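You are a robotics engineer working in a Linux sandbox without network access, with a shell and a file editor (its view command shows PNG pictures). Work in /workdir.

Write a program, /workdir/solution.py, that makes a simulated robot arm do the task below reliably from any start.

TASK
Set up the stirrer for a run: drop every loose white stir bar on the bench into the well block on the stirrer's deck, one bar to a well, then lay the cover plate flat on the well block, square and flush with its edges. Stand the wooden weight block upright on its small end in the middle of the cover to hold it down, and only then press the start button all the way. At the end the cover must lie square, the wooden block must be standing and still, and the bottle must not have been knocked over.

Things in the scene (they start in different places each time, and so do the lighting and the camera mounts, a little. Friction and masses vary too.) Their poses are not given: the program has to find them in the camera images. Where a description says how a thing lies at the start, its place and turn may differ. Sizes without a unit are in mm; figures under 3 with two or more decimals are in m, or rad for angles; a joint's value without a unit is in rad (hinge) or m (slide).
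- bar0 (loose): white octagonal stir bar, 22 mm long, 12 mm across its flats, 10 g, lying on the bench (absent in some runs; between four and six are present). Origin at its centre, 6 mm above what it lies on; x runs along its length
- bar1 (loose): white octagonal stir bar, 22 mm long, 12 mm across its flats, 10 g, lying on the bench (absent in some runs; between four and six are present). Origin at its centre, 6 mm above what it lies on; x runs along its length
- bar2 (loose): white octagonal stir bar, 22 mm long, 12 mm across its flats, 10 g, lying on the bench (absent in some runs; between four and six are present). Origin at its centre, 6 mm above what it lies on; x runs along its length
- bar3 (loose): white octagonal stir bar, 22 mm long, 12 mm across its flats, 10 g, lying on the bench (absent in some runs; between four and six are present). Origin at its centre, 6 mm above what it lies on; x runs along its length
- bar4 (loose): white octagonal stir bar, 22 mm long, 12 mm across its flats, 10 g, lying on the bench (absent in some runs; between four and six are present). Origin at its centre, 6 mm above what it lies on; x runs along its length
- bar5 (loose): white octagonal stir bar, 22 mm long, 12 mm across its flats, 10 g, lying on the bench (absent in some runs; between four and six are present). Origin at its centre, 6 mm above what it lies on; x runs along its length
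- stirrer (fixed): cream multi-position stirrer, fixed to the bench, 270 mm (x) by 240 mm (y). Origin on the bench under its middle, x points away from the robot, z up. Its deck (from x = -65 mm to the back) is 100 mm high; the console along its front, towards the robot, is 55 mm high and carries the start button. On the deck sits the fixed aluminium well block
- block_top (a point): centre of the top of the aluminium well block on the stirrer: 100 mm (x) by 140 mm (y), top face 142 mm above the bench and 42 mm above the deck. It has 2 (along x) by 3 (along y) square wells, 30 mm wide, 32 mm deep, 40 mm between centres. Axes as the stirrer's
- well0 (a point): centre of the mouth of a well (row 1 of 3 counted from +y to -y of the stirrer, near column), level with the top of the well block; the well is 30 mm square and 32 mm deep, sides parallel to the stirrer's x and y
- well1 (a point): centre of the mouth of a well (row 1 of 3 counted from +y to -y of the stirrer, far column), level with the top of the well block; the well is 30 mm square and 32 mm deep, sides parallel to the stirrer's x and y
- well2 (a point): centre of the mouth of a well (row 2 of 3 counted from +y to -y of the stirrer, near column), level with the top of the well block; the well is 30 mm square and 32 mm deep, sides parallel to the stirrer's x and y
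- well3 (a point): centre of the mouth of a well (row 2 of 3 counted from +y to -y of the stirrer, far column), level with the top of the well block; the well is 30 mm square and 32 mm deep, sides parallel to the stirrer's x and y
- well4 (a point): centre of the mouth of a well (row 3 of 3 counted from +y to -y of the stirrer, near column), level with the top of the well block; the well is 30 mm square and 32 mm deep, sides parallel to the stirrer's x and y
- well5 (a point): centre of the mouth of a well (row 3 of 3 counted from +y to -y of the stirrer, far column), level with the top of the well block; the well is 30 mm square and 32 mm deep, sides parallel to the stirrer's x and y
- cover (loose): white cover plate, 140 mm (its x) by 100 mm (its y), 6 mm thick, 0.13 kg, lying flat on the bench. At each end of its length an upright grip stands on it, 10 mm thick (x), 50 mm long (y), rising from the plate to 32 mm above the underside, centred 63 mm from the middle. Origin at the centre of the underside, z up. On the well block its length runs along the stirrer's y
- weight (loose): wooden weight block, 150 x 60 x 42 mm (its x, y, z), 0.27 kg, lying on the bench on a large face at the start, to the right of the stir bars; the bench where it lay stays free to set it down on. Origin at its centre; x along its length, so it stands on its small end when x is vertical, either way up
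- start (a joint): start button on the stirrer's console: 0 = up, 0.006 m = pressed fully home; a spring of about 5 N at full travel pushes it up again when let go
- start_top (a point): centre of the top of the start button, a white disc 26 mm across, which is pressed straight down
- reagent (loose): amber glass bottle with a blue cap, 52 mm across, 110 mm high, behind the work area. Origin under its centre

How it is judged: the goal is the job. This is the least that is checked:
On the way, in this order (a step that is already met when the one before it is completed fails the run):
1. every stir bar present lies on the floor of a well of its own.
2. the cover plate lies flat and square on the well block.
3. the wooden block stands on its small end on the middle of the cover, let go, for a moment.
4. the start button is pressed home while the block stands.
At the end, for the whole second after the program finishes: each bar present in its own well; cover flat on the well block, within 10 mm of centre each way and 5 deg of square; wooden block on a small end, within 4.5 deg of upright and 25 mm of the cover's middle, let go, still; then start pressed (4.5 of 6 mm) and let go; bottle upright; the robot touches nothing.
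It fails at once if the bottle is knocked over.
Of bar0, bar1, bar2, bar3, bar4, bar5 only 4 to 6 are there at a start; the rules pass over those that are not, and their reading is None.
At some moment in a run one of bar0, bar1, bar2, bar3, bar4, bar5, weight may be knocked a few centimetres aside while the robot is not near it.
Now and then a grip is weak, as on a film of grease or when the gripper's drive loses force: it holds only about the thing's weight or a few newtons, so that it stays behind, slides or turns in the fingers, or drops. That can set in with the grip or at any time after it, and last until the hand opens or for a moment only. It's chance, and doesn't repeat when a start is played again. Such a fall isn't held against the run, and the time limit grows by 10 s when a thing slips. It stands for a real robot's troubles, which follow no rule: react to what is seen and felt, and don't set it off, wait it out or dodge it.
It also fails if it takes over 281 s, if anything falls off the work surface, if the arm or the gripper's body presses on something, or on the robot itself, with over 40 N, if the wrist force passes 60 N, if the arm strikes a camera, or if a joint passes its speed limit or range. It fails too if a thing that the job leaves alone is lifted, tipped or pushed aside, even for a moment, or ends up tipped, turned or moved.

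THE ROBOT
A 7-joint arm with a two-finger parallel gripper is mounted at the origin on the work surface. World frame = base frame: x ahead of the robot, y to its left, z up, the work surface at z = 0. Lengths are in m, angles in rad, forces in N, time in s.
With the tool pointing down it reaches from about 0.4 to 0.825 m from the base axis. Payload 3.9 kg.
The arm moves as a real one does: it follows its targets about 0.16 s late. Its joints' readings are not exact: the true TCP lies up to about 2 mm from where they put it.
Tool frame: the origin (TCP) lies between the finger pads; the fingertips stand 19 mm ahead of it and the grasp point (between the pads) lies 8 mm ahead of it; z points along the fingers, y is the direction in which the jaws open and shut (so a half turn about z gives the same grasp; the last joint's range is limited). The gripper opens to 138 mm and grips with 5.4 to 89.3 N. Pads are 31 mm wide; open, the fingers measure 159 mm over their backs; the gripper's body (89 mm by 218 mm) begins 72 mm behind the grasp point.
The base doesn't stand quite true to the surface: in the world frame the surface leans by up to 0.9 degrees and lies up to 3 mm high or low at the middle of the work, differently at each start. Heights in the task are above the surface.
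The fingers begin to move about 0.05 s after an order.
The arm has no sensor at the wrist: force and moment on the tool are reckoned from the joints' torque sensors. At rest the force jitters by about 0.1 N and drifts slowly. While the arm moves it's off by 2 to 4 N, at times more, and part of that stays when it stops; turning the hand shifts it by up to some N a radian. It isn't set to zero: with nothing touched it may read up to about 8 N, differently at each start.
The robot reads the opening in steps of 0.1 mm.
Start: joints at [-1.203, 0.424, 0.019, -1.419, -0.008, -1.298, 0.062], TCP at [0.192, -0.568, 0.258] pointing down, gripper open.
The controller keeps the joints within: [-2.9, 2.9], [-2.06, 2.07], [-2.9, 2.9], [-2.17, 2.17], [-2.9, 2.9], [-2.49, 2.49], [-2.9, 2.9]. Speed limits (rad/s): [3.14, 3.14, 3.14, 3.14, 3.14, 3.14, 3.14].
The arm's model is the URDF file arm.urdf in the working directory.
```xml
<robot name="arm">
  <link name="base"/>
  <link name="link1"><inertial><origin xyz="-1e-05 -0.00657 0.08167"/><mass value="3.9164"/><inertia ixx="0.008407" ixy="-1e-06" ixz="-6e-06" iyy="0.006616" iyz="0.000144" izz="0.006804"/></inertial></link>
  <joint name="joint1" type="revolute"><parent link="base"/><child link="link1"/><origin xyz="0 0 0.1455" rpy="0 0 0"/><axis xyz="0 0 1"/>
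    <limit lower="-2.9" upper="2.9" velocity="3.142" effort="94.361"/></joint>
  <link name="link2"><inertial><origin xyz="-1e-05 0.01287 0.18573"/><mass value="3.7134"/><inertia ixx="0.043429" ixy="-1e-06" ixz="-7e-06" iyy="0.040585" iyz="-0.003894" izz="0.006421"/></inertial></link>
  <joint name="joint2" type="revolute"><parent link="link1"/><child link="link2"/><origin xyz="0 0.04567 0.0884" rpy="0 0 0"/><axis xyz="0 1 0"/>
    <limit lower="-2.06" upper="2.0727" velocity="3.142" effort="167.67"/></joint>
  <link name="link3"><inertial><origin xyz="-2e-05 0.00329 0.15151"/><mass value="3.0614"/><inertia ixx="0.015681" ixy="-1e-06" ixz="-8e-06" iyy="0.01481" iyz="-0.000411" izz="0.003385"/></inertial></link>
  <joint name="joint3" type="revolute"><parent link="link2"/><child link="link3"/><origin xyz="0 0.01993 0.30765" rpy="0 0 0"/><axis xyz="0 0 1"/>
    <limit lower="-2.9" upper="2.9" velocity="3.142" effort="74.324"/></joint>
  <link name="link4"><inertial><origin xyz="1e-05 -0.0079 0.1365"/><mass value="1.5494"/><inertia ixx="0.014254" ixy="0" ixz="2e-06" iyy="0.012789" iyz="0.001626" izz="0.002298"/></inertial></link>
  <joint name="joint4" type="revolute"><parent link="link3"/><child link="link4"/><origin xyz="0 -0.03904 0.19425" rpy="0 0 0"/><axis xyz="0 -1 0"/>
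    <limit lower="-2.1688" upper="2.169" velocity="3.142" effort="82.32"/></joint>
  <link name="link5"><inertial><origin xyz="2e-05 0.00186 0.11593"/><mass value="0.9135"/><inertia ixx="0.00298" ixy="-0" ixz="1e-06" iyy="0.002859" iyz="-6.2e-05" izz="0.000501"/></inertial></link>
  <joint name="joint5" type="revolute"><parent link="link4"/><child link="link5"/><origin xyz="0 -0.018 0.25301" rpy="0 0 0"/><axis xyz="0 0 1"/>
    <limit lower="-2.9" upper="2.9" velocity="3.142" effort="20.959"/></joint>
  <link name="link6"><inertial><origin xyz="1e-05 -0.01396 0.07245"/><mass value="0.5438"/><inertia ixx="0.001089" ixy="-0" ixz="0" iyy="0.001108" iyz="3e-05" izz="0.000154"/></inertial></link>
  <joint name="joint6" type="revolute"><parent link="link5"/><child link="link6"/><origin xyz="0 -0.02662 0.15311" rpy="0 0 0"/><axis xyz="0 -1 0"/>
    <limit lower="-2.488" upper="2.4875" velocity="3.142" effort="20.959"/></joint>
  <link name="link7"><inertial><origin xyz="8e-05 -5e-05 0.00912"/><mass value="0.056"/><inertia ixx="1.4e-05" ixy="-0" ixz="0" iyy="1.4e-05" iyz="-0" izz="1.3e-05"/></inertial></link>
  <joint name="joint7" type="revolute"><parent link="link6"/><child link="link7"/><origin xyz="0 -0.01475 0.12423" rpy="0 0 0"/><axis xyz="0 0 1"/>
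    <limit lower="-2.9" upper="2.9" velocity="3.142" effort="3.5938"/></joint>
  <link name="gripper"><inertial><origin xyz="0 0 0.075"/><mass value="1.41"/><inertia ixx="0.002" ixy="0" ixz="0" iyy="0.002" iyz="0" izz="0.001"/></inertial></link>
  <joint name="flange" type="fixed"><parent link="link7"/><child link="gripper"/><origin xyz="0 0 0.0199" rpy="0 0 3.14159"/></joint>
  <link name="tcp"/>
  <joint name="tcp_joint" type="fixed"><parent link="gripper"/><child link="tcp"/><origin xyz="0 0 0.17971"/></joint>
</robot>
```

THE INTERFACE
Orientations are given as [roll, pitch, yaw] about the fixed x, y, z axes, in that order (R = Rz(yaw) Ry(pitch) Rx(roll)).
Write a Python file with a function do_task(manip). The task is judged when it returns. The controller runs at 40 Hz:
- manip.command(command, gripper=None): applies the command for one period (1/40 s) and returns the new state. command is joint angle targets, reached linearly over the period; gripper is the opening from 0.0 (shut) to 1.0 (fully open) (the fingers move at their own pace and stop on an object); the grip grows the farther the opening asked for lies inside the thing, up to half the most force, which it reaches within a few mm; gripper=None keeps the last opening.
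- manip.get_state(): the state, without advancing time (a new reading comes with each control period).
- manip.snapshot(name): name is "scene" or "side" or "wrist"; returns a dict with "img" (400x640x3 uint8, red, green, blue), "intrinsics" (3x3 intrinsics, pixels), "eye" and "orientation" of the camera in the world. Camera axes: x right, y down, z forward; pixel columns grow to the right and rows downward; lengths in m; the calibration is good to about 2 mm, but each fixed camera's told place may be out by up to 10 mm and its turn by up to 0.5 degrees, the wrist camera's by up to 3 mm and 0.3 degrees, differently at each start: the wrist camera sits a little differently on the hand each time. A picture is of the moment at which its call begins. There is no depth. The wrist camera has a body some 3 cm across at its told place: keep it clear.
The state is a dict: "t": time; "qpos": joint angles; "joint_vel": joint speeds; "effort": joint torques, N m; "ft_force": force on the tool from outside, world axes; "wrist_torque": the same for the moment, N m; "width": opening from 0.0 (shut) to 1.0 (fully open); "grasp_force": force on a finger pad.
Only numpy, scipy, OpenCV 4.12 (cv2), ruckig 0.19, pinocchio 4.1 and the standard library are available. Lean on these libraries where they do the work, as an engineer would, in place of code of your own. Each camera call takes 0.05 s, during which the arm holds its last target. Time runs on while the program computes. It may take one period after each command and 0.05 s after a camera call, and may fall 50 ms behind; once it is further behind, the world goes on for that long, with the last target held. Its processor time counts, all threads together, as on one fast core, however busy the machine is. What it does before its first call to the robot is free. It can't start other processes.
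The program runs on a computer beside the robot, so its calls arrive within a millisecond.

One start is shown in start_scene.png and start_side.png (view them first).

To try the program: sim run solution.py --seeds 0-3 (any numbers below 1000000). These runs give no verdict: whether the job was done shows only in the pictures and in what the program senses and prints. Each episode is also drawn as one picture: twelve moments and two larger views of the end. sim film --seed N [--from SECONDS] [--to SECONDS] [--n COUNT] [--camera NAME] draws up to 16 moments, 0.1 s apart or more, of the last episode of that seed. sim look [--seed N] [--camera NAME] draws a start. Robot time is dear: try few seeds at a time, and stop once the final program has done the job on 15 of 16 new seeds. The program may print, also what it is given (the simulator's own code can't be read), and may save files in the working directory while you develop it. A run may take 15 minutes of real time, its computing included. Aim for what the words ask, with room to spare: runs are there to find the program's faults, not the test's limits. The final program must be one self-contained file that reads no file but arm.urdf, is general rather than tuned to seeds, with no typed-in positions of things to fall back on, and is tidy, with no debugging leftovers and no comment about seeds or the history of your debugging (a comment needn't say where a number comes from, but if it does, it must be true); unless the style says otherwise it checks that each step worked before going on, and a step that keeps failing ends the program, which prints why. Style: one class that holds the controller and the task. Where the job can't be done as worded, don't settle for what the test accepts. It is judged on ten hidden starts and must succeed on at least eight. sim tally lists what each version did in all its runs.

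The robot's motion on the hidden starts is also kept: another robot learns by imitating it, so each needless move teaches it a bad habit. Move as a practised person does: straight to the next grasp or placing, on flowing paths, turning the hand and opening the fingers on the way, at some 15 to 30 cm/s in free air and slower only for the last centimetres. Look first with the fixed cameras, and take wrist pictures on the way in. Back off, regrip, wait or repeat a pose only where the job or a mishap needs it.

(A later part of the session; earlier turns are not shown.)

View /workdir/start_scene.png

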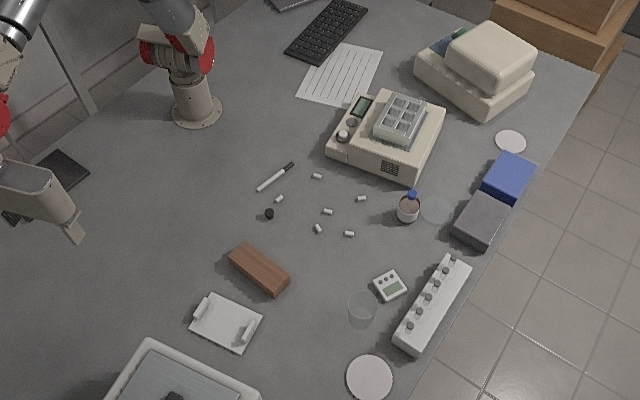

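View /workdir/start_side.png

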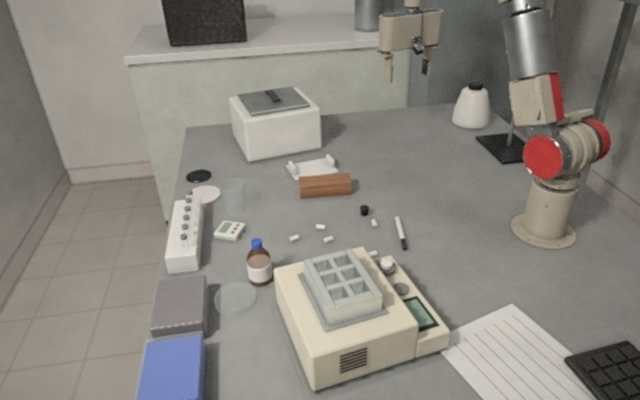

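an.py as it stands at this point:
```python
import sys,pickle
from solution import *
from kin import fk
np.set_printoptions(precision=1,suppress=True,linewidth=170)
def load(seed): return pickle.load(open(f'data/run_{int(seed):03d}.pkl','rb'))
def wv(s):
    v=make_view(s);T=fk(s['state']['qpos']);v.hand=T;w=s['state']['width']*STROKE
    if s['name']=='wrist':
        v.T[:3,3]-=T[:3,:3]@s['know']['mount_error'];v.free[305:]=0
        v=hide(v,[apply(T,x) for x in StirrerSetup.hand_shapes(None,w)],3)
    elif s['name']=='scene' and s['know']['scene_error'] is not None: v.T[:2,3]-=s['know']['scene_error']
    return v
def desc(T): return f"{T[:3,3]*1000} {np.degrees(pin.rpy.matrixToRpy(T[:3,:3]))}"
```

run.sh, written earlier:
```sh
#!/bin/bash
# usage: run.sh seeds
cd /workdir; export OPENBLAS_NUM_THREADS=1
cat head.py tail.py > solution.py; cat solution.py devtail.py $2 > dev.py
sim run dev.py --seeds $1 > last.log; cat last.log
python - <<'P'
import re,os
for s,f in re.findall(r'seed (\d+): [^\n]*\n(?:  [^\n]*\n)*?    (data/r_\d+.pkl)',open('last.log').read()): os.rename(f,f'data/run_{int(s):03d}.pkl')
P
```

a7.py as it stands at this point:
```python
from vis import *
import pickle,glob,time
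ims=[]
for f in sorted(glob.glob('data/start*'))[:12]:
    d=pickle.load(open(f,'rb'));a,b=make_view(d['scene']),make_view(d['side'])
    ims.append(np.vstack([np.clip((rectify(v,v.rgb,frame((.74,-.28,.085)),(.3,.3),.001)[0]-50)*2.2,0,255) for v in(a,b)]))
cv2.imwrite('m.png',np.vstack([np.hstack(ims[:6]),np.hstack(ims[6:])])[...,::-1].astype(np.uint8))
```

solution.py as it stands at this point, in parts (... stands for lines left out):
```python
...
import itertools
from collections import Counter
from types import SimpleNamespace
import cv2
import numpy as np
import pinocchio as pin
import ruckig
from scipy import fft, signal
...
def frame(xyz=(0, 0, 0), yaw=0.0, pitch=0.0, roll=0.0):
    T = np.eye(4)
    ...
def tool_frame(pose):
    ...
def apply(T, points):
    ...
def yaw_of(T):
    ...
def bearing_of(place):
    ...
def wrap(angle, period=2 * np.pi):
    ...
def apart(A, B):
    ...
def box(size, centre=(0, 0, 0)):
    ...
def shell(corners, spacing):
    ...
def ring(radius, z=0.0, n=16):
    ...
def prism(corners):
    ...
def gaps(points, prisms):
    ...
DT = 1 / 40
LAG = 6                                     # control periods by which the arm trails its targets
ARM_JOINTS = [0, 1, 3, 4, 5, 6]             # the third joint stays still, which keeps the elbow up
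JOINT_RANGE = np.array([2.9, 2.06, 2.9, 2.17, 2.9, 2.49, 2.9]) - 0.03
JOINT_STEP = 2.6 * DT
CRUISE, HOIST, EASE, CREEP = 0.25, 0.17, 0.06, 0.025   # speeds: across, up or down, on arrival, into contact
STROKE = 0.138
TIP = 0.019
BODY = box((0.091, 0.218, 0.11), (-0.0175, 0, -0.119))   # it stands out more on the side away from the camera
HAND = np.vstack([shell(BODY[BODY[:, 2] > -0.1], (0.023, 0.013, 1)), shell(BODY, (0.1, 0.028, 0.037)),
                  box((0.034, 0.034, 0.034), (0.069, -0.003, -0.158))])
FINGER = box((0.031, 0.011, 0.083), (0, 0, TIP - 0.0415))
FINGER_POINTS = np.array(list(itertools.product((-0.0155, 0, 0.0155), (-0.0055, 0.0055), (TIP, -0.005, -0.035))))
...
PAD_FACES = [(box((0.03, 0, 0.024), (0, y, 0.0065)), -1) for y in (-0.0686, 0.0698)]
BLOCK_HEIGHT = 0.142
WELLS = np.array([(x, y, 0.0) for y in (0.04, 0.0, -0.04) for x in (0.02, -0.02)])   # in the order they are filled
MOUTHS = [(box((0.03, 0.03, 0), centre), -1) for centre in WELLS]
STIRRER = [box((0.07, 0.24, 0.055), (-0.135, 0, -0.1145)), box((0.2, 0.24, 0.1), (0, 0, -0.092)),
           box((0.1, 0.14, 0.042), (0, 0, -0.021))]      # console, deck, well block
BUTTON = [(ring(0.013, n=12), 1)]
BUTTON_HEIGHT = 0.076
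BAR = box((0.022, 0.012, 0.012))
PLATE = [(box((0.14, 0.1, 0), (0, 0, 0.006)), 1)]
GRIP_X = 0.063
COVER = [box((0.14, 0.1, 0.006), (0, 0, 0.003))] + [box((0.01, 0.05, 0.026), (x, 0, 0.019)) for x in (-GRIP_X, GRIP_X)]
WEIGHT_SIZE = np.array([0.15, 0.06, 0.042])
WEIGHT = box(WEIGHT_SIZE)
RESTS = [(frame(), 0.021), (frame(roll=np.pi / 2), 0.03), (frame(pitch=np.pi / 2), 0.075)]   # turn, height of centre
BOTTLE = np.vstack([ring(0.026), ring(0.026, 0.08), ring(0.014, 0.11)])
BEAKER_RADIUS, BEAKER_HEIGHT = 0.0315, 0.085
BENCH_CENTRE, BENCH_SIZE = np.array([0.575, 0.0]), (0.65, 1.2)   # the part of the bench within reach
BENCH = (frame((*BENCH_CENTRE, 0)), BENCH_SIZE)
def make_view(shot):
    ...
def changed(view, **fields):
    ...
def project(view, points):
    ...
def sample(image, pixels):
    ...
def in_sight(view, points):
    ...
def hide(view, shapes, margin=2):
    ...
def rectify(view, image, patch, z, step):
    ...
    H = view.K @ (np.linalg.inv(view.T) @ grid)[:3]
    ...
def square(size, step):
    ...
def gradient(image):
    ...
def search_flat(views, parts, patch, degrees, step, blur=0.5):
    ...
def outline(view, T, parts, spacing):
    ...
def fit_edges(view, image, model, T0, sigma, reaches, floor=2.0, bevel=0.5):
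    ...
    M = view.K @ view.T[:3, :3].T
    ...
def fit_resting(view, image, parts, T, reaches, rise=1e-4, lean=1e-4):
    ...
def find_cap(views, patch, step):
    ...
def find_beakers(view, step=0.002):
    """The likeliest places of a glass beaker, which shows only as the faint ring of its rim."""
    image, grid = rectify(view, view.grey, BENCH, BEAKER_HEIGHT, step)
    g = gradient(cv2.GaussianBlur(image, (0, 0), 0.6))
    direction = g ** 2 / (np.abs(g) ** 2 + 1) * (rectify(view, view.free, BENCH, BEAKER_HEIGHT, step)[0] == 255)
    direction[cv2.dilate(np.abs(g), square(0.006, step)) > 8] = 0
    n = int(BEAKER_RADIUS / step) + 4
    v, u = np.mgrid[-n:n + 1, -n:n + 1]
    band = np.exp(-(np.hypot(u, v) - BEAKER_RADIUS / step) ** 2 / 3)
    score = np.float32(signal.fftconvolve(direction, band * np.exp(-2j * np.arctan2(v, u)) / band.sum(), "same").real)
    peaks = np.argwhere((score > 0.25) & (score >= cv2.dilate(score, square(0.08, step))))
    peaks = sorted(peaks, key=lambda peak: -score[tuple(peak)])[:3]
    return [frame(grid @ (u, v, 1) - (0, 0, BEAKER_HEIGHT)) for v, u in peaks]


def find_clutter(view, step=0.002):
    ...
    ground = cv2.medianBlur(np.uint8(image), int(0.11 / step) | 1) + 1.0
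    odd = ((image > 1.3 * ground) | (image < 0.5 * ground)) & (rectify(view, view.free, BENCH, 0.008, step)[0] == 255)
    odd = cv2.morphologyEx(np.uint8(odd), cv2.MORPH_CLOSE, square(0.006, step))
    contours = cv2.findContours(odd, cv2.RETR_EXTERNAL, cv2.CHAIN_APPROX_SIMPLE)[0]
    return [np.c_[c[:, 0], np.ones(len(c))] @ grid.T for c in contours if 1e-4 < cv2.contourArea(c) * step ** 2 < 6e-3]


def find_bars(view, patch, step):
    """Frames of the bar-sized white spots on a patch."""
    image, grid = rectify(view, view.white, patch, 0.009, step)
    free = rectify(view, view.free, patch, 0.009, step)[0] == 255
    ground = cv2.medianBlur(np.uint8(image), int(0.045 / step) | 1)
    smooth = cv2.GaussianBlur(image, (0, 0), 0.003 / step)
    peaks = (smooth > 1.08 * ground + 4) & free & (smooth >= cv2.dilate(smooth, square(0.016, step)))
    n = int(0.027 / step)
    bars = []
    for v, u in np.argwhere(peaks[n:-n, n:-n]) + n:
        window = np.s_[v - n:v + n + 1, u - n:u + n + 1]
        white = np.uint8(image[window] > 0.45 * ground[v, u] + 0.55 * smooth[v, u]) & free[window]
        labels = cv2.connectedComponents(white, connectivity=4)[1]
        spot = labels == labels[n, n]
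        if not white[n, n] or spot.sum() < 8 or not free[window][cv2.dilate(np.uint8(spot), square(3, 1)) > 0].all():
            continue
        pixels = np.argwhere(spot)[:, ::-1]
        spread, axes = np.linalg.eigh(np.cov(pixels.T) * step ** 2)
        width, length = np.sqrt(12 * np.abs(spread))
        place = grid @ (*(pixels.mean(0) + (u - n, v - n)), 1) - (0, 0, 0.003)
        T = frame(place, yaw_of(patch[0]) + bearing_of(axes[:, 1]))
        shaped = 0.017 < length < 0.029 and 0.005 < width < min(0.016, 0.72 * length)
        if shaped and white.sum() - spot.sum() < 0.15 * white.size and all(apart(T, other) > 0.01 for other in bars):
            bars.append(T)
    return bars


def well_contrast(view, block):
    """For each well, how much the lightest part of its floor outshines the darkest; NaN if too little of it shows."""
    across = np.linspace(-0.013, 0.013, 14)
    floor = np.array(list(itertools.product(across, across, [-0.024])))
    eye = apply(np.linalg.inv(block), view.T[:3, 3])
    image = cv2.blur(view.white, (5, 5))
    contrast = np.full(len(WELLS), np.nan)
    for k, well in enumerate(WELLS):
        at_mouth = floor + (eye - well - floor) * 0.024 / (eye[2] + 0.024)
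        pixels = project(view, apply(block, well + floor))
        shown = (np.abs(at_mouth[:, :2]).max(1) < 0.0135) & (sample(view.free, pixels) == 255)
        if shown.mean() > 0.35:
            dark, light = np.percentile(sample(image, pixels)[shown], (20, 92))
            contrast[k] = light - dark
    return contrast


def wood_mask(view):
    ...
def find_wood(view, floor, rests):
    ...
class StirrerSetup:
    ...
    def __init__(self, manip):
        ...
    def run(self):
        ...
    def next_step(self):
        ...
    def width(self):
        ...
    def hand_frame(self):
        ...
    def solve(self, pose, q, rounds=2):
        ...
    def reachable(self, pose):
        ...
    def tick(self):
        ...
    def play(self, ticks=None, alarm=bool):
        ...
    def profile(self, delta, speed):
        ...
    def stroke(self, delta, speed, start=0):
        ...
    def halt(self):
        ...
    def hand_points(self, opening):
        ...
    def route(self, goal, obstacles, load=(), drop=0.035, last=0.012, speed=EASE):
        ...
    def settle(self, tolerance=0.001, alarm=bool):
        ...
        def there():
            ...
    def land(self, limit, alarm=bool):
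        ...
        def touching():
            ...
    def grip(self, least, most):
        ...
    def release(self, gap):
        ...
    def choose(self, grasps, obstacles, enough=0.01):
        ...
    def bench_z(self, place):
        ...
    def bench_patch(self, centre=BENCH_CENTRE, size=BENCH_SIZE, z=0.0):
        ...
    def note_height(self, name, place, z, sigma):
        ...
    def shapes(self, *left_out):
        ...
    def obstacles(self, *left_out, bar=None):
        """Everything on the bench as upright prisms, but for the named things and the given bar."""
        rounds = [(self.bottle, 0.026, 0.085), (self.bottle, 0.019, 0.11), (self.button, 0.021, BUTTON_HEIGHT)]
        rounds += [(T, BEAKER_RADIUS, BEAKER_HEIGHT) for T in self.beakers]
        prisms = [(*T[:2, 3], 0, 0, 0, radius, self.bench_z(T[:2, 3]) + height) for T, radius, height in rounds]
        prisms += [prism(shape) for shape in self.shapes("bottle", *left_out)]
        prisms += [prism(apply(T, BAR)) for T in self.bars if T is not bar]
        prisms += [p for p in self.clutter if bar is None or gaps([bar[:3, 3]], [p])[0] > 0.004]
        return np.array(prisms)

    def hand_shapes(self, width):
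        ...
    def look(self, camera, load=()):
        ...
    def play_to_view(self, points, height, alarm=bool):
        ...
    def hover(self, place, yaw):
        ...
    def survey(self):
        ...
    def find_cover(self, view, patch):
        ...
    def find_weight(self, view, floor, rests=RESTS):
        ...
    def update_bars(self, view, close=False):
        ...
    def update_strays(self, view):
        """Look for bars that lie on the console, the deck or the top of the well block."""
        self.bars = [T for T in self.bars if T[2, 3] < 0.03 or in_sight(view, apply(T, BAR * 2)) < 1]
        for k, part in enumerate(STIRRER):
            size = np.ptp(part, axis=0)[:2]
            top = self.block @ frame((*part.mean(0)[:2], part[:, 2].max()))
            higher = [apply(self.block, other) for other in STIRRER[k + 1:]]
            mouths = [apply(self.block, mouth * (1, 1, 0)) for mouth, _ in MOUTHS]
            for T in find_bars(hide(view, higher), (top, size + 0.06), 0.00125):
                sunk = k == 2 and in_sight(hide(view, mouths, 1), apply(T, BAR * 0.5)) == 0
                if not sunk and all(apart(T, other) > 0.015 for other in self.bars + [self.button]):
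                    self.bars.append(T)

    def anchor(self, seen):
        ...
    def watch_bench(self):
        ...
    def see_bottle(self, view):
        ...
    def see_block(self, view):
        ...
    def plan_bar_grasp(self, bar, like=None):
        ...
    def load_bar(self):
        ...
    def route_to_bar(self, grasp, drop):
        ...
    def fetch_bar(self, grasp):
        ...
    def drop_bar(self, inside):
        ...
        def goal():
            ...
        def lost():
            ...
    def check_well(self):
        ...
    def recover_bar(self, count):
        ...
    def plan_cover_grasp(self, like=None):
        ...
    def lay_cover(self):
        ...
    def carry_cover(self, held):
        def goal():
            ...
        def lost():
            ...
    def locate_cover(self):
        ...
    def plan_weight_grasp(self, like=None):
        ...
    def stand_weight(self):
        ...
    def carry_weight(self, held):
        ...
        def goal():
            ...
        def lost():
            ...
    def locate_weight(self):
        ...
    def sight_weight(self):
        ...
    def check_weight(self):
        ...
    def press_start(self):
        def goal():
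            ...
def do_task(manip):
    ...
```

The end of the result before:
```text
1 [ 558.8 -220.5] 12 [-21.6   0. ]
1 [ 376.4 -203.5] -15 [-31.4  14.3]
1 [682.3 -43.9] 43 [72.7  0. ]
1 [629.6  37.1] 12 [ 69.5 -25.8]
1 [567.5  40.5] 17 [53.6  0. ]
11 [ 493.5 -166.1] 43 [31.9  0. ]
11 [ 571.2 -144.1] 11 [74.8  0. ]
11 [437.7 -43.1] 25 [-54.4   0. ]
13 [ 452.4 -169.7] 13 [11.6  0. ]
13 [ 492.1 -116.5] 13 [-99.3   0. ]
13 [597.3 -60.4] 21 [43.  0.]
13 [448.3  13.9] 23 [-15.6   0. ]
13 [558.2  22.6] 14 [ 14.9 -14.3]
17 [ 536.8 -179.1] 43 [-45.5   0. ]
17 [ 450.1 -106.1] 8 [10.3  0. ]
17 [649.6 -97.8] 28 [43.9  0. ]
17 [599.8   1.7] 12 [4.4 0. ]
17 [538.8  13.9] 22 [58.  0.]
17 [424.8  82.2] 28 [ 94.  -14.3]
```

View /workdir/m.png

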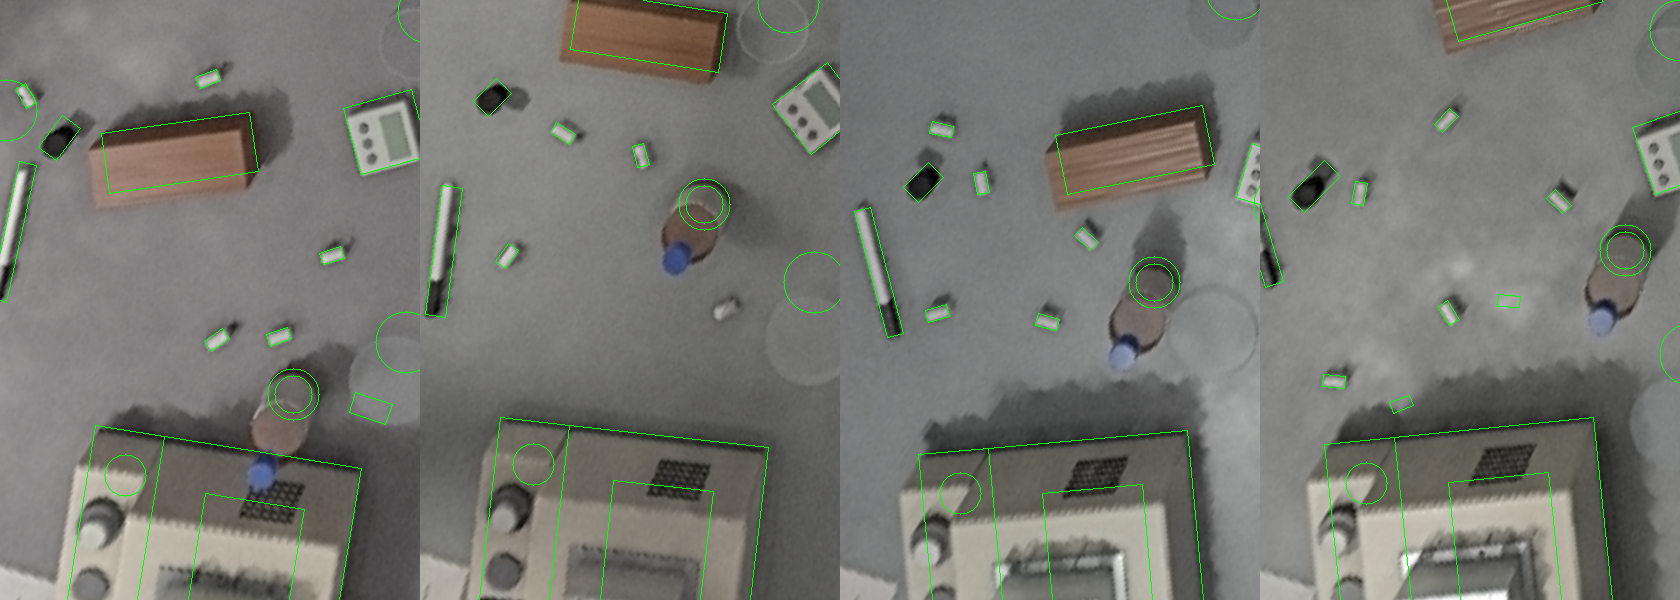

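```bash
cd /workdir; export OPENBLAS_NUM_THREADS=1; python - <<'E'
s=open('head.py').read()
a=s.index('def find_bars');b=s.index('def well_contrast')
s=s[:a]+'''def find_bars(view, patch, step, contrast=1.11):
    """Frames of the bar-sized white spots on a patch."""
    image, grid = rectify(view, view.white, patch, 0.009, step)
    free = rectify(view, view.free, patch, 0.009, step)[0] == 255
    ground = cv2.medianBlur(np.uint8(image), int(0.045 / step) | 1)
    smooth = cv2.GaussianBlur(image, (0, 0), 0.003 / step)
    peaks = (smooth > contrast * ground + 4) & free & (smooth >= cv2.dilate(smooth, square(0.016, step)))
    n = int(0.027 / step)
    bars = []
    for (v, u), level in itertools.product(np.argwhere(peaks[n:-n, n:-n]) + n, (0.55, 0.3)):
        window = np.s_[v - n:v + n + 1, u - n:u + n + 1]
        white = np.uint8(image[window] > (1 - level) * ground[v, u] + level * smooth[v, u]) & free[window]
        labels = cv2.connectedComponents(white, connectivity=4)[1]
        spot = labels == labels[n, n]
        if not white[n, n] or spot.sum() < 8 or not free[window][cv2.dilate(np.uint8(spot), square(3, 1)) > 0].all():
            continue
        pixels = np.argwhere(spot)[:, ::-1]
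        spread, axes = np.linalg.eigh(np.cov(pixels.T) * step ** 2)
        width, length = np.sqrt(12 * np.abs(spread))
        place = grid @ (*(pixels.mean(0) + (u - n, v - n)), 1) - (0, 0, 0.003)
        T = frame(place, yaw_of(patch[0]) + bearing_of(axes[:, 1]))
        shaped = 0.018 < length < 0.029 and 0.005 < width < min(0.016, 0.72 * length)
        if shaped and white.sum() - spot.sum() < 0.15 * white.size and all(apart(T, other) > 0.01 for other in bars):
            bars.append(T)
    return bars


'''+s[b:]
s=s.replace("peaks = np.argwhere((score > 0.25) & (score >= cv2.dilate(score, square(0.08, step))))\n    peaks = sorted(peaks, key=lambda peak: -score[tuple(peak)])[:3]\n","peaks = np.argwhere((score > max(0.25, 0.8 * score.max())) & (score >= cv2.dilate(score, square(0.08, step))))\n")
open('head.py','w').write(s)
s=open('tail.py').read()
s=s.replace("for T in self.beakers]\n        prisms","for T in self.beakers if bar is None or apart(T, bar) > 0.05]\n        prisms")
s=s.replace("(top, size + 0.06), 0.00125)","(top, size + 0.06), 0.00125, 1.06)")
open('tail.py','w').write(s)
E
cat head.py tail.py > solution.py; cat > b6.py <<'E'
from an import *
import glob
class M:
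    def __init__(s,d): s.d=d
    def get_state(s): return s.d['state']
    def snapshot(s,n): return s.d[n]
for f in sorted(glob.glob('data/start*')):
    d=pickle.load(open(f,'rb'));j=StirrerSetup(M(d));j.survey()
    print(f[-7:-4],len(j.bars),[round(j.plan_bar_grasp(b).room*1000) for b in j.bars],'cover',round(j.plan_cover_grasp().room*1000),'weight',round(j.plan_weight_grasp().room*1000),(np.linalg.inv(j.block)@j.button)[:2,3]*1000,np.array([b[:2,3]*100 for b in j.beakers]).round().tolist())
E
python b6.py; ./run.sh 3-6
```

```text
000 6 [25, 33, 22, 11, 16, 17] cover 52 weight 38 [-134.  -77.] [[72.0, -27.0]]
001 5 [12, 16, 15, 14, 17] cover 63 weight 24 [-132.  -75.] [[78.0, -29.0]]
002 5 [43, 34, 12, 17, 12] cover 52 weight 63 [-132.  -77.] [[77.0, -23.0], [78.0, 9.0], [84.0, 39.0]]
003 5 [12, 17, 27, 10, 17] cover 53 weight 33 [-130.  -77.] [[76.0, -31.0]]
004 6 [38, 29, 17, 19, 25, 14] cover 52 weight 14 [-134.  -77.] [[73.0, -26.0]]
005 5 [29, 15, 31, 12, 10] cover 93 weight 74 [-134.  -75.] [[78.0, -29.0], [76.0, -2.0], [81.0, 37.0], [69.0, 52.0]]
006 6 [17, 38, 11, 10, 27, 13] cover 70 weight 11 [-132.  -77.] [[66.0, -35.0]]
007 4 [43, 10, 9, 30] cover 56 weight 40 [-132.  -77.] [[76.0, -25.0], [76.0, 1.0], [67.0, 56.0]]
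008 5 [16, 14, 9, 22, 9] cover 52 weight 12 [-132.  -75.] [[80.0, -25.0], [71.0, 1.0], [88.0, 1.0], [59.0, 54.0]]
009 6 [12, 50, 48, 23, 35, 15] cover 61 weight 35 [-128.  -25.] [[76.0, -27.0]]
010 5 [37, 21, 21, 9, 8] cover 52 weight 61 [-132.  -77.] [[77.0, -24.0], [32.0, -3.0], [68.0, 56.0]]
011 4 [43, 11, 25, 11] cover 52 weight 46 [-132.  -77.] [[72.0, -30.0]]
012 4 [32, 14, 34, 25] cover 52 weight 27 [-130.  -75.] [[72.0, -50.0], [76.0, -30.0]]
013 5 [13, 13, 21, 23, 14] cover 72 weight 6 [-132.  -77.] [[75.0, -31.0]]
014 6 [8, 33, 22, 39, 11, 10] cover 53 weight 8 [-132.  -77.] [[72.0, -28.0], [53.0, -20.0]]
015 4 [40, 16, 29, 19] cover 72 weight 10 [-132.  -75.] [[77.0, -30.0]]
016 5 [55, 24, 43, 15, 48] cover 66 weight 47 [-130.  -75.] [[76.0, -31.0]]
017 5 [43, 8, 28, 44, 28] cover 52 weight 10 [-132.  -77.] [[77.0, -27.0], [78.0, 6.0]]
018 6 [18, 29, 13, 12, 18, 26] cover 105 weight 12 [-130.  -77.] [[77.0, -28.0]]
019 5 [43, 20, 52, 39, 20] cover 52 weight 45 [-130.  -79.] [[73.0, -30.0]]
020 5 [17, 27, 11, 14, 23] cover 89 weight 58 [-130.  -77.] [[75.0, -27.0]]
021 4 [15, 36, 43, 15] cover 52 weight 24 [-134.  -77.] [[68.0, 56.0]]
022 6 [10, 11, 25, 31, 30, 21] cover 80 weight 36 [-132.  -75.] [[71.0, -29.0]]
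023 4 [13, 24, 19, 17] cover 51 weight 17 [-130.  -77.] [[74.0, -28.0]]
seed 3: ran (60.98 s, 0.62 s of it while the program computed)
  peaks (forces smoothed over 0.04 s; joint_speed as a share of its limit): {'wrist_N': 17.45, 'joint_speed': 0.57}
  printed:
    39.9 s, lay_cover: the hand met something on the way down
    DBG cover in hand 0.703125 [0.0018 0.     0.0003] [ 0.001  0.054 -0.001]
    DBG cover placed 0.6625 0.001573742548746882 0.002511968875274384
    DBG weight 0.8791208791208791 0.0028548169182366087
    DBG weight in hand 0.9807692307692307 [0.0011 0.0001 0.0022] [-0.     0.012 -0.001]
    DBG button 0.7664399743080139 [-0.1316 -0.0742 -0.066 ] 0.0051478150704935095
    DBG standing 0.004578405826462542 1.0
    DBG press True 0.006067996348074298
    DBG standing 0.0044382394292218205 1.0
    Done after 59.4 s, with 5 bars in the wells.
    plane [-0.0039  0.0055  0.0057] 2 filled 5
    weak [(32.1, 12, 6)]
    data/r_1799221017979596465.pkl
seed 4: ran (58.31 s, 1.38 s of it while the program computed)
  peaks (forces smoothed over 0.04 s; joint_speed as a share of its limit): {'wrist_N': 20.69, 'joint_speed': 0.46}
  printed:
    DBG cover in hand 0.6779661016949152 [-0.0004  0.0003  0.0002] [-0.001 -0.031  0.   ]
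    DBG cover placed 0.6447368421052632 0.0006334875227198084 0.0013472816702124746
    DBG weight 0.7586206896551724 0.0014049769056498566
    DBG weight in hand 0.9444444444444444 [0.0019 0.0002 0.0015] [ 0.    -0.003  0.001]
    DBG button 0.7752290964126587 [-0.1333 -0.0749 -0.066 ] 0.0025495097567963913
    DBG standing 0.004326304762941928 1.0
    DBG press True 0.003002014837565098
    DBG standing 0.004146512736343048 1.0
    Done after 56.7 s, with 6 bars in the wells.
    plane [ 0.0018 -0.0087 -0.0036] 3 filled 6
    weak []
    data/r_1799221017942939756.pkl
seed 5: ran (56.19 s, 1.77 s of it while the program computed)
  peaks (forces smoothed over 0.04 s; joint_speed as a share of its limit): {'wrist_N': 14.36, 'joint_speed': 0.44}
  printed:
    DBG cover in hand 0.8360655737704918 [-0.0003  0.0002 -0.0003] [ 0.003 -0.003 -0.001]
    DBG cover placed 0.7692307692307693 0.0017272617209338054 0.0063428481875273945
    DBG weight 0.8714285714285714 0.005824872834248144
    DBG weight in hand 0.9629629629629629 [0.0006 0.0004 0.0067] [ 0.    -0.015  0.001]
    DBG button 0.7689264416694641 [-0.1326 -0.0751 -0.066 ] 0.001581138830084204
    DBG standing 0.004522780303297275 1.0
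    DBG press True 0.005717021063561797
    DBG standing 0.004580506914227671 1.0
    Done after 54.4 s, with 5 bars in the wells.
    plane [-0.0005 -0.001   0.0114] 2 filled 5
    weak [(5.5, 12, 25)]
    data/r_1799221008526042127.pkl
seed 6: ran (64.33 s, 1.96 s of it while the program computed)
  peaks (forces smoothed over 0.04 s; joint_speed as a share of its limit): {'wrist_N': 29.48, 'joint_speed': 0.47}
  printed:
    21.8 s, load_bar: the bar missed its well
    27.6 s, load_bar: the bar missed its well
    41.8 s, load_bar: the bar is not where it seemed to be
    DBG cover in hand 0.8524590163934426 [-0.0011  0.0002  0.0001] [-0.003 -0.018  0.001]
    DBG cover placed 0.7848101265822784 0.0005696488668887762 0.00366965324848767
    DBG weight 0.8695652173913043 0.0030624285648504224
    DBG weight in hand 0.9814814814814815 [0.0007 0.0001 0.0051] [ 0.    -0.004  0.001]
    DBG button 0.7848015427589417 [-0.1338 -0.0747 -0.066 ] 0.004301162633521336
    DBG standing 0.004275512472724388 1.0
    DBG press True 0.003064323648636777
    DBG standing 0.003917236561589441 1.0
    Done after 62.7 s, with 4 bars in the wells.
    plane [ 0.0016 -0.0002 -0.0007] 2 filled 4
    weak []
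    data/r_1799221033396318402.pkl
seed 3 drawn, picture: /workdir/pics/film_35_3.png
seed 4 drawn, picture: /workdir/pics/film_35_4.png
seed 5 drawn, picture: /workdir/pics/film_35_5.png
seed 6 drawn, picture: /workdir/pics/film_35_6.png
4 run
```

```bash
cd /workdir; export OPENBLAS_NUM_THREADS=1; python show.py 6 0 46; cp m.png m1.png; cp m0.png m2.png; python show.py 3 28 47
```

View /workdir/m1.png

View /workdir/m.png

View /workdir/m0.png

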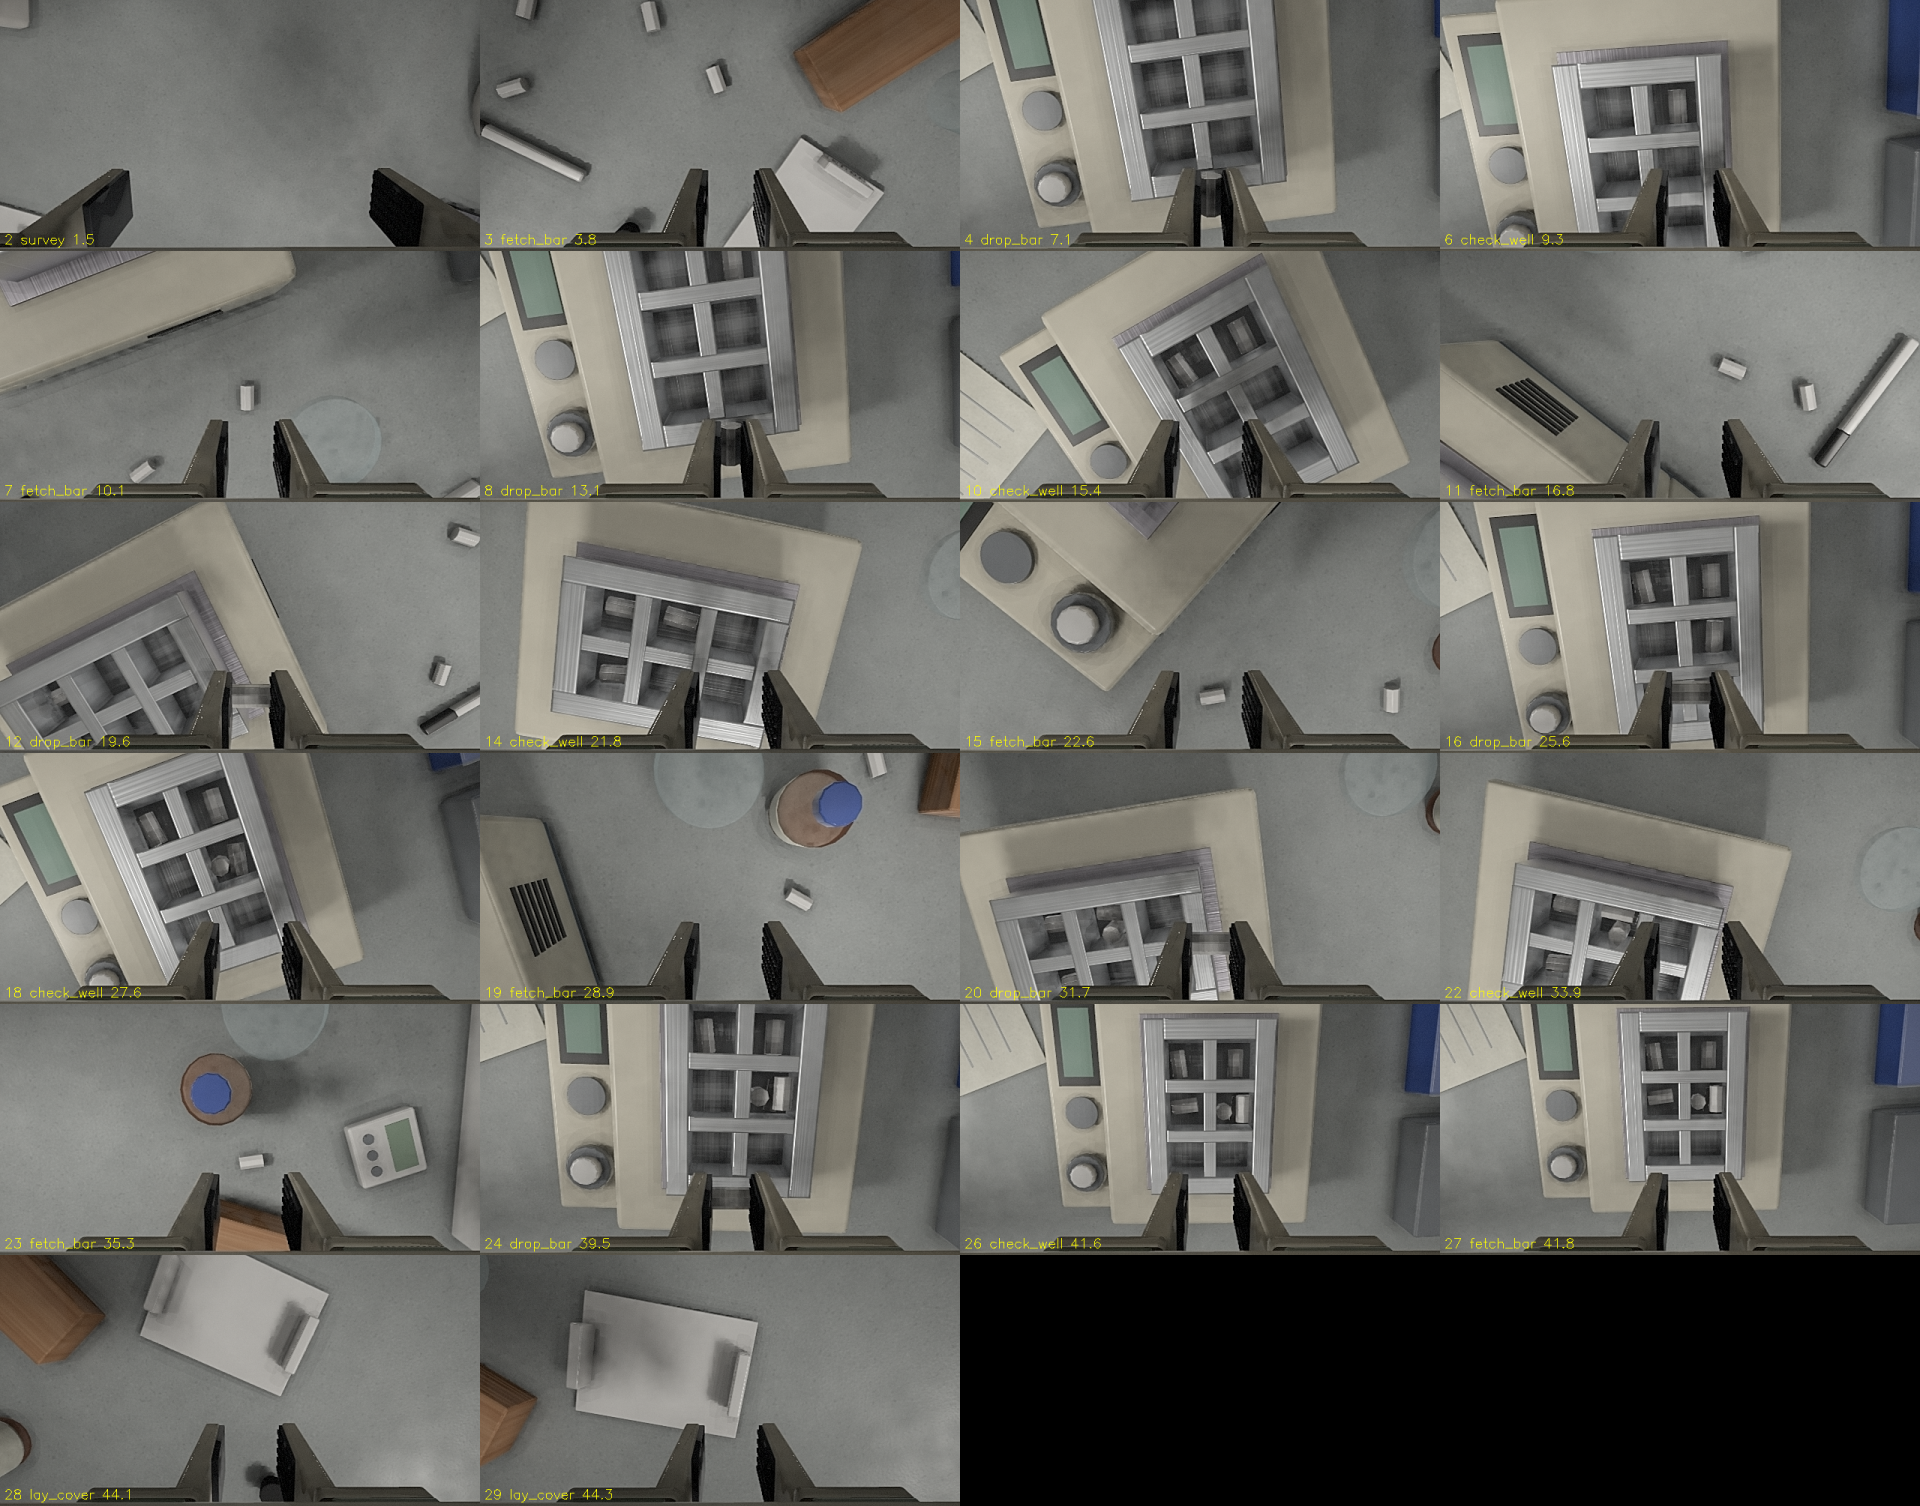

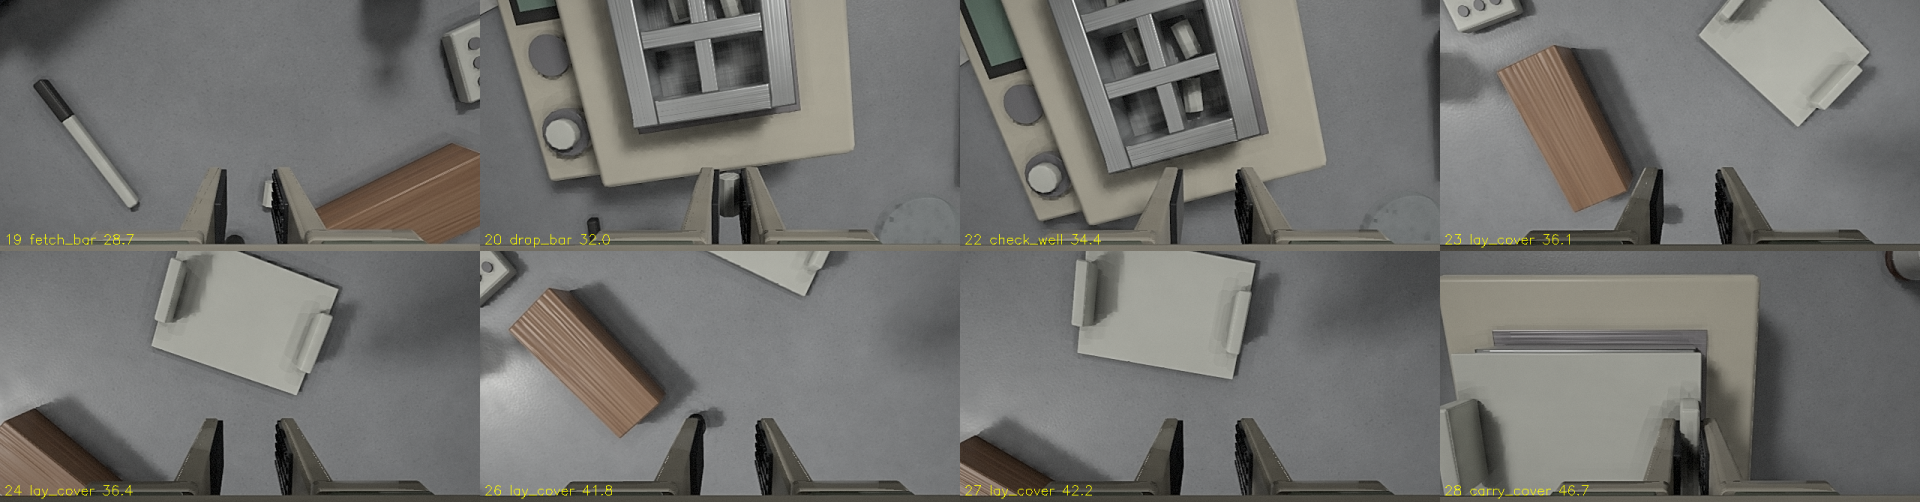

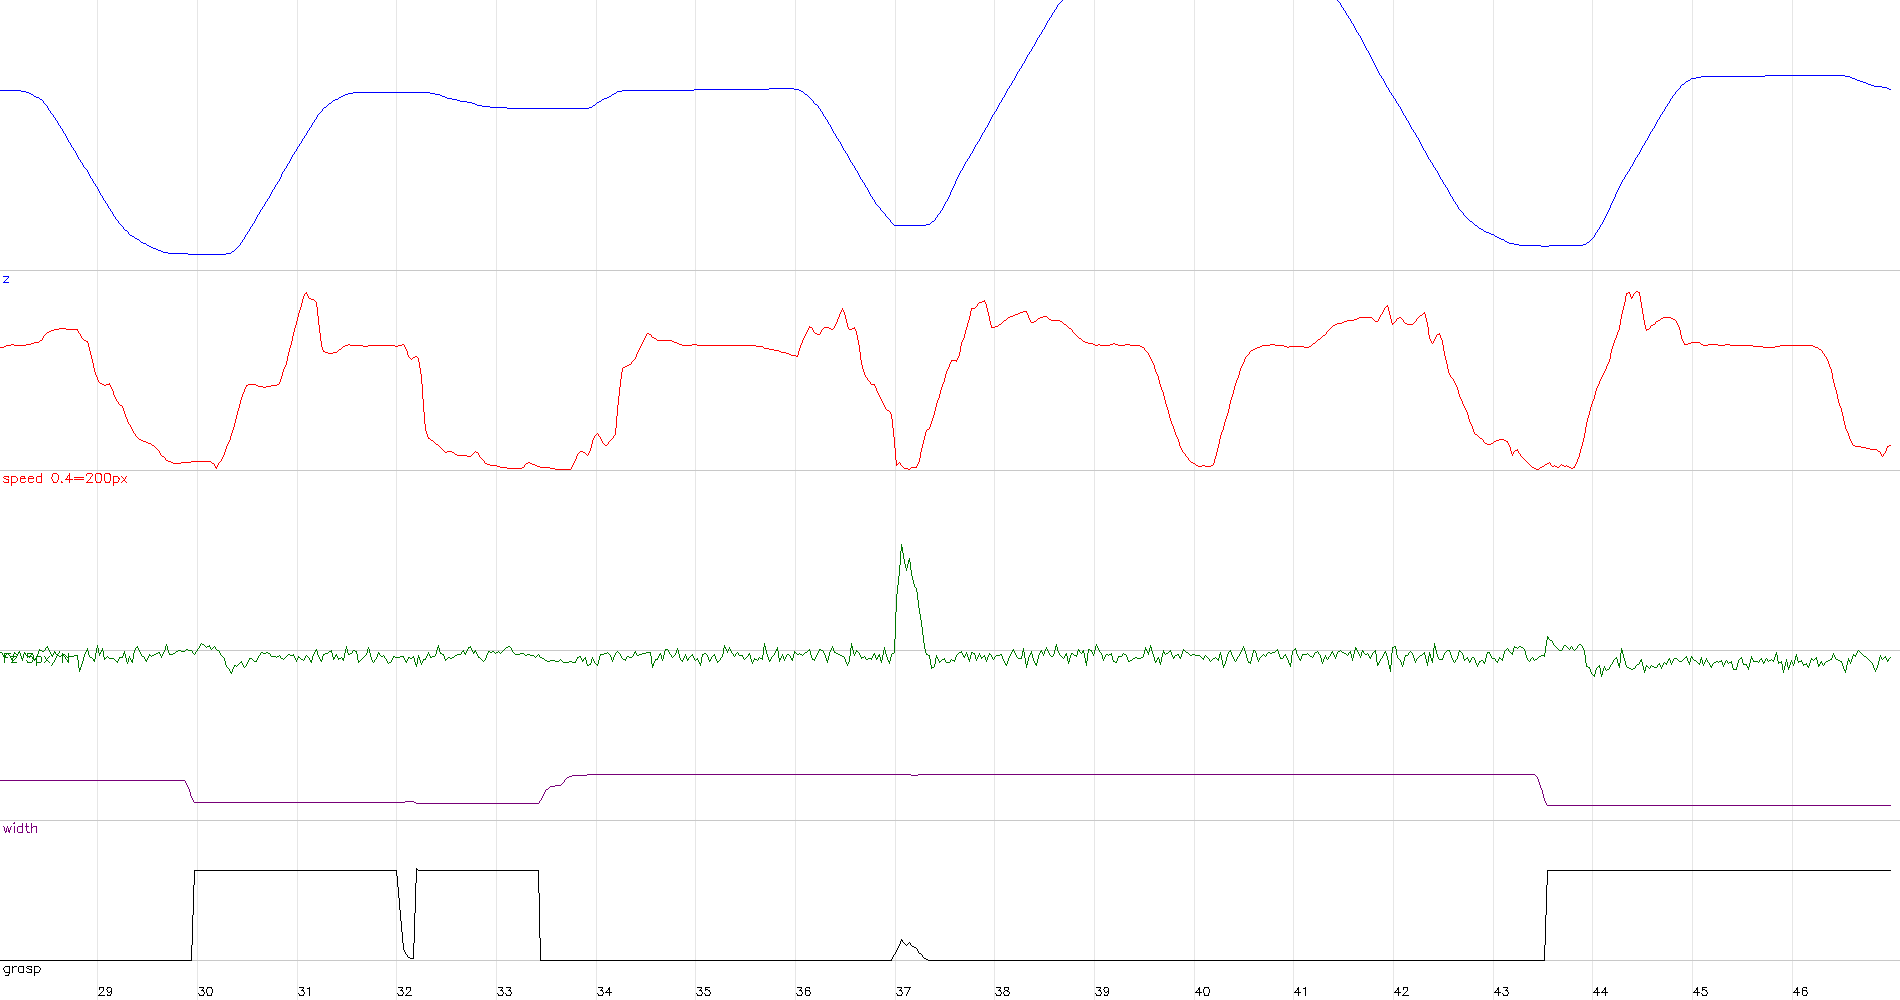

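```bash
cd /workdir; export OPENBLAS_NUM_THREADS=1; cat > b7.py <<'E'
from an import *
r=load(3);S=r['shots']
for i in (24,27):
    v=wv(S[i]);C=S[i]['know']['cover'];T0=search_flat([v],PLATE,(C,(.24,.24)),range(-6,7,3),.0025,1.)[1];T,q=fit_resting(v,v.grey,PLATE,T0,(8,6,4,2,2));print(desc(C),desc(T0),desc(T),q)
for c in r['cmd']:
    if 36.2<c[2]['t']<37.1: T=fk(c[2]['qpos']);print(round(c[2]['t'],2),c[3][:3]*1000,round(c[3][3],2),T[:3,3]*1000,round(yaw_of(T),2))
for sd in (2,3,4,5,6):
    r=load(sd) if sd>2 else pickle.load(open('data/old_002.pkl','rb'))
    for i,s in enumerate(r['shots']):
        if s['name']=='wrist' and s['who'] in('check_well',):
            v=wv(s);B=s['know']['block'];deck=np.median(sample(v.white,project(v,apply(B,shell(box((.16,.2,0),(0,0,-.042)),.02)))));T,q=fit_resting(v,v.grey,MOUTHS,B,(5,4,2,2),.005)
            print(sd,i,s['know']['filled'].sum(),well_contrast(v,B),(T-B)[:3,3]*1000,round(q,2))
E
python b7.py
```

```text
[ 541.5 -387.6   -6.3] [-0.  -0.  18.5] [ 543.  -388.4   -6.3] [ 0.  -0.  18.5] [ 544.2 -386.5   -6.3] [ 0.  -0.  17.9] 0.8556701030927835
[ 535.9 -386.6   -6.3] [-0.  -0.  17.5] [ 540.6 -389.    -6.3] [ 0.  -0.  17.5] [ 537.  -388.3   -6.3] [-0.  -0.  16.8] 0.5061728395061729
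36.22 [ 494.5 -336.3  136.2] -0.91 [ 502.6 -293.9  164.1] -0.72
36.24 [ 493.4 -342.4  132. ] -0.94 [ 501.1 -299.5  161.1] -0.75
36.27 [ 492.3 -348.5  127.7] -0.97 [ 499.7 -305.3  157.5] -0.78
36.29 [ 491.2 -354.6  123.5] -1.0 [ 498.7 -311.   153.4] -0.81
36.32 [ 490.1 -360.5  119.3] -1.03 [ 497.8 -316.7  149.2] -0.84
36.34 [ 489.1 -366.3  115. ] -1.05 [ 497.  -322.4  145. ] -0.87
36.37 [ 488.1 -371.9  110.8] -1.08 [ 496.3 -328.1  140.9] -0.9
36.39 [ 486.3 -382.2  102.3] -1.13 [ 495.7 -333.8  136.8] -0.93
36.47 [ 484.7 -390.8   93.8] -1.17 [ 493.3 -352.3  123.9] -1.01
36.49 [ 484.1 -394.4   89.6] -1.19 [ 492.5 -359.1  119.3] -1.04
36.52 [ 483.7 -397.4   85.4] -1.2 [ 491.5 -365.2  115.1] -1.07
36.54 [ 483.5 -399.9   81.1] -1.22 [ 489.7 -371.   111.5] -1.09
36.57 [ 483.5 -401.8   76.9] -1.23 [ 488.  -376.7  107.8] -1.12
36.59 [ 483.6 -403.3   72.6] -1.24 [ 486.7 -382.2  103.7] -1.14
36.62 [ 483.8 -404.3   68.4] -1.24 [ 485.4 -387.7   99.2] -1.16
36.64 [ 484.  -404.9   64.2] -1.25 [ 483.8 -392.4   94.8] -1.18
36.67 [ 484.1 -405.4   60.1] -1.25 [ 482.4 -395.9   90.6] -1.2
36.69 [ 484.2 -405.7   56.2] -1.26 [ 481.6 -398.6   86.4] -1.21
36.72 [ 484.2 -405.8   52.4] -1.26 [ 481.5 -400.7   82.2] -1.22
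36.74 [ 484.2 -405.9   49. ] -1.26 [ 482.  -402.2   78. ] -1.23
36.77 [ 484.2 -405.9   45.9] -1.26 [ 482.9 -403.    73.8] -1.24
36.79 [ 484.2 -405.9   43.2] -1.26 [ 484.5 -403.3   69.8] -1.24
36.82 [ 484.2 -405.9   41. ] -1.26 [ 486.2 -403.8   66. ] -1.25
36.84 [ 484.2 -405.9   39.2] -1.26 [ 487.5 -404.3   62.4] -1.25
36.87 [ 484.2 -405.9   37.9] -1.26 [ 489.  -404.4   59.1] -1.25
36.89 [ 484.2 -405.9   36.9] -1.26 [ 490.2 -404.7   56. ] -1.25
36.92 [ 484.2 -405.9   36.1] -1.26 [ 491.2 -404.4   53. ] -1.25
36.94 [ 484.2 -405.9   35.4] -1.26 [ 491.6 -403.9   50.1] -1.25
36.97 [ 484.2 -405.9   34.6] -1.26 [ 491.7 -403.    47.4] -1.25
36.99 [ 484.2 -405.9   33.7] -1.26 [ 491.8 -402.    45. ] -1.25
37.02 [ 484.2 -405.9   45. ] -1.26 [ 491.7 -402.1   44.7] -1.25
37.04 [ 484.2 -405.9   45. ] -1.26 [ 491.6 -402.3   44.6] -1.25
37.07 [ 484.2 -405.9   45.2] -1.26 [ 491.3 -402.6   44.5] -1.25
37.09 [ 484.2 -405.9   45.6] -1.26 [ 491.4 -402.6   44.5] -1.25
3 6 1 [104.5  59.2  47.3   nan   nan   nan] [-0.3  0.7 -0.4] 0.86
3 10 2 [112.6  92.4  48.7  70.9   nan   nan] [-0.4  0.1  0.2] 0.87
3 14 3 [109.1  87.4 102.9  64.1  54.2  54.6] [-0.1  0.1  0.4] 0.91
3 18 4 [ 99.4  89.  109.7  70.3  62.1  64.4] [-0.1  0.2  0.7] 0.91
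3 22 5 [  nan   nan  99.7  68.  101.6  64.2] [ 0.   0.1 -0. ] 0.89
4 6 1 [61.   nan 28.5 34.6 27.4  nan] [-0.5  0.8 -0.4] 0.93
4 10 2 [49.4 52.1 28.7 27.8 32.2  nan] [ 0.  -0.2  0. ] 0.92
4 14 3 [64.7 60.3 59.4 41.4 25.9 32.8] [-0.1 -0.   0.3] 0.94
4 18 4 [65.8 62.8 61.2 57.5 29.2 26.3] [ 0.2 -0.3  0.6] 0.92
4 22 5 [nan nan nan nan nan nan] [-0.3  1.2 -1.8] 0.55
4 26 6 [72.7 67.  67.3 65.1 49.1 67.3] [-0.1  0.9 -1. ] 0.91
5 6 1 [103.2  75.4  41.    nan   nan   nan] [-0.4 -0.1  1.3] 0.84
5 10 2 [96.4 87.6  nan 63.4  nan  nan] [-0.1  0.4  1.4] 0.89
5 14 3 [ 86.2  81.1 110.8   nan  39.2   nan] [-0.1  0.5  0.4] 0.9
5 18 4 [ 92.7   nan 104.9   nan  71.7  76. ] [-0.1  0.4 -0.1] 0.9
5 22 5 [67.6  nan 82.3  nan 94.3  nan] [ 0.4 -0.1  0.3] 0.96
6 6 1 [60.1 31.5 30.  46.   nan  nan] [-0.2  0.2 -0.6] 0.87
6 10 2 [50.8 67.6 34.1 31.  44.4  nan] [-0.6 -0.3 -1.6] 0.83
6 14 3 [60.1 59.  54.1 38.1 28.4 22.2] [-0.2 -0.6  0.4] 0.84
6 18 3 [64.3 70.2 48.3 32.  33.   nan] [0.1 0.1 0.4] 0.9
6 22 3 [ 47.   31.4 100.8   nan  32.2   nan] [ 0.5 -0.5  1.2] 0.88
6 26 4 [ 42.8  57.7 114.4  58.4  32.4  35.3] [-0.1 -0.2  0.7] 0.93
```

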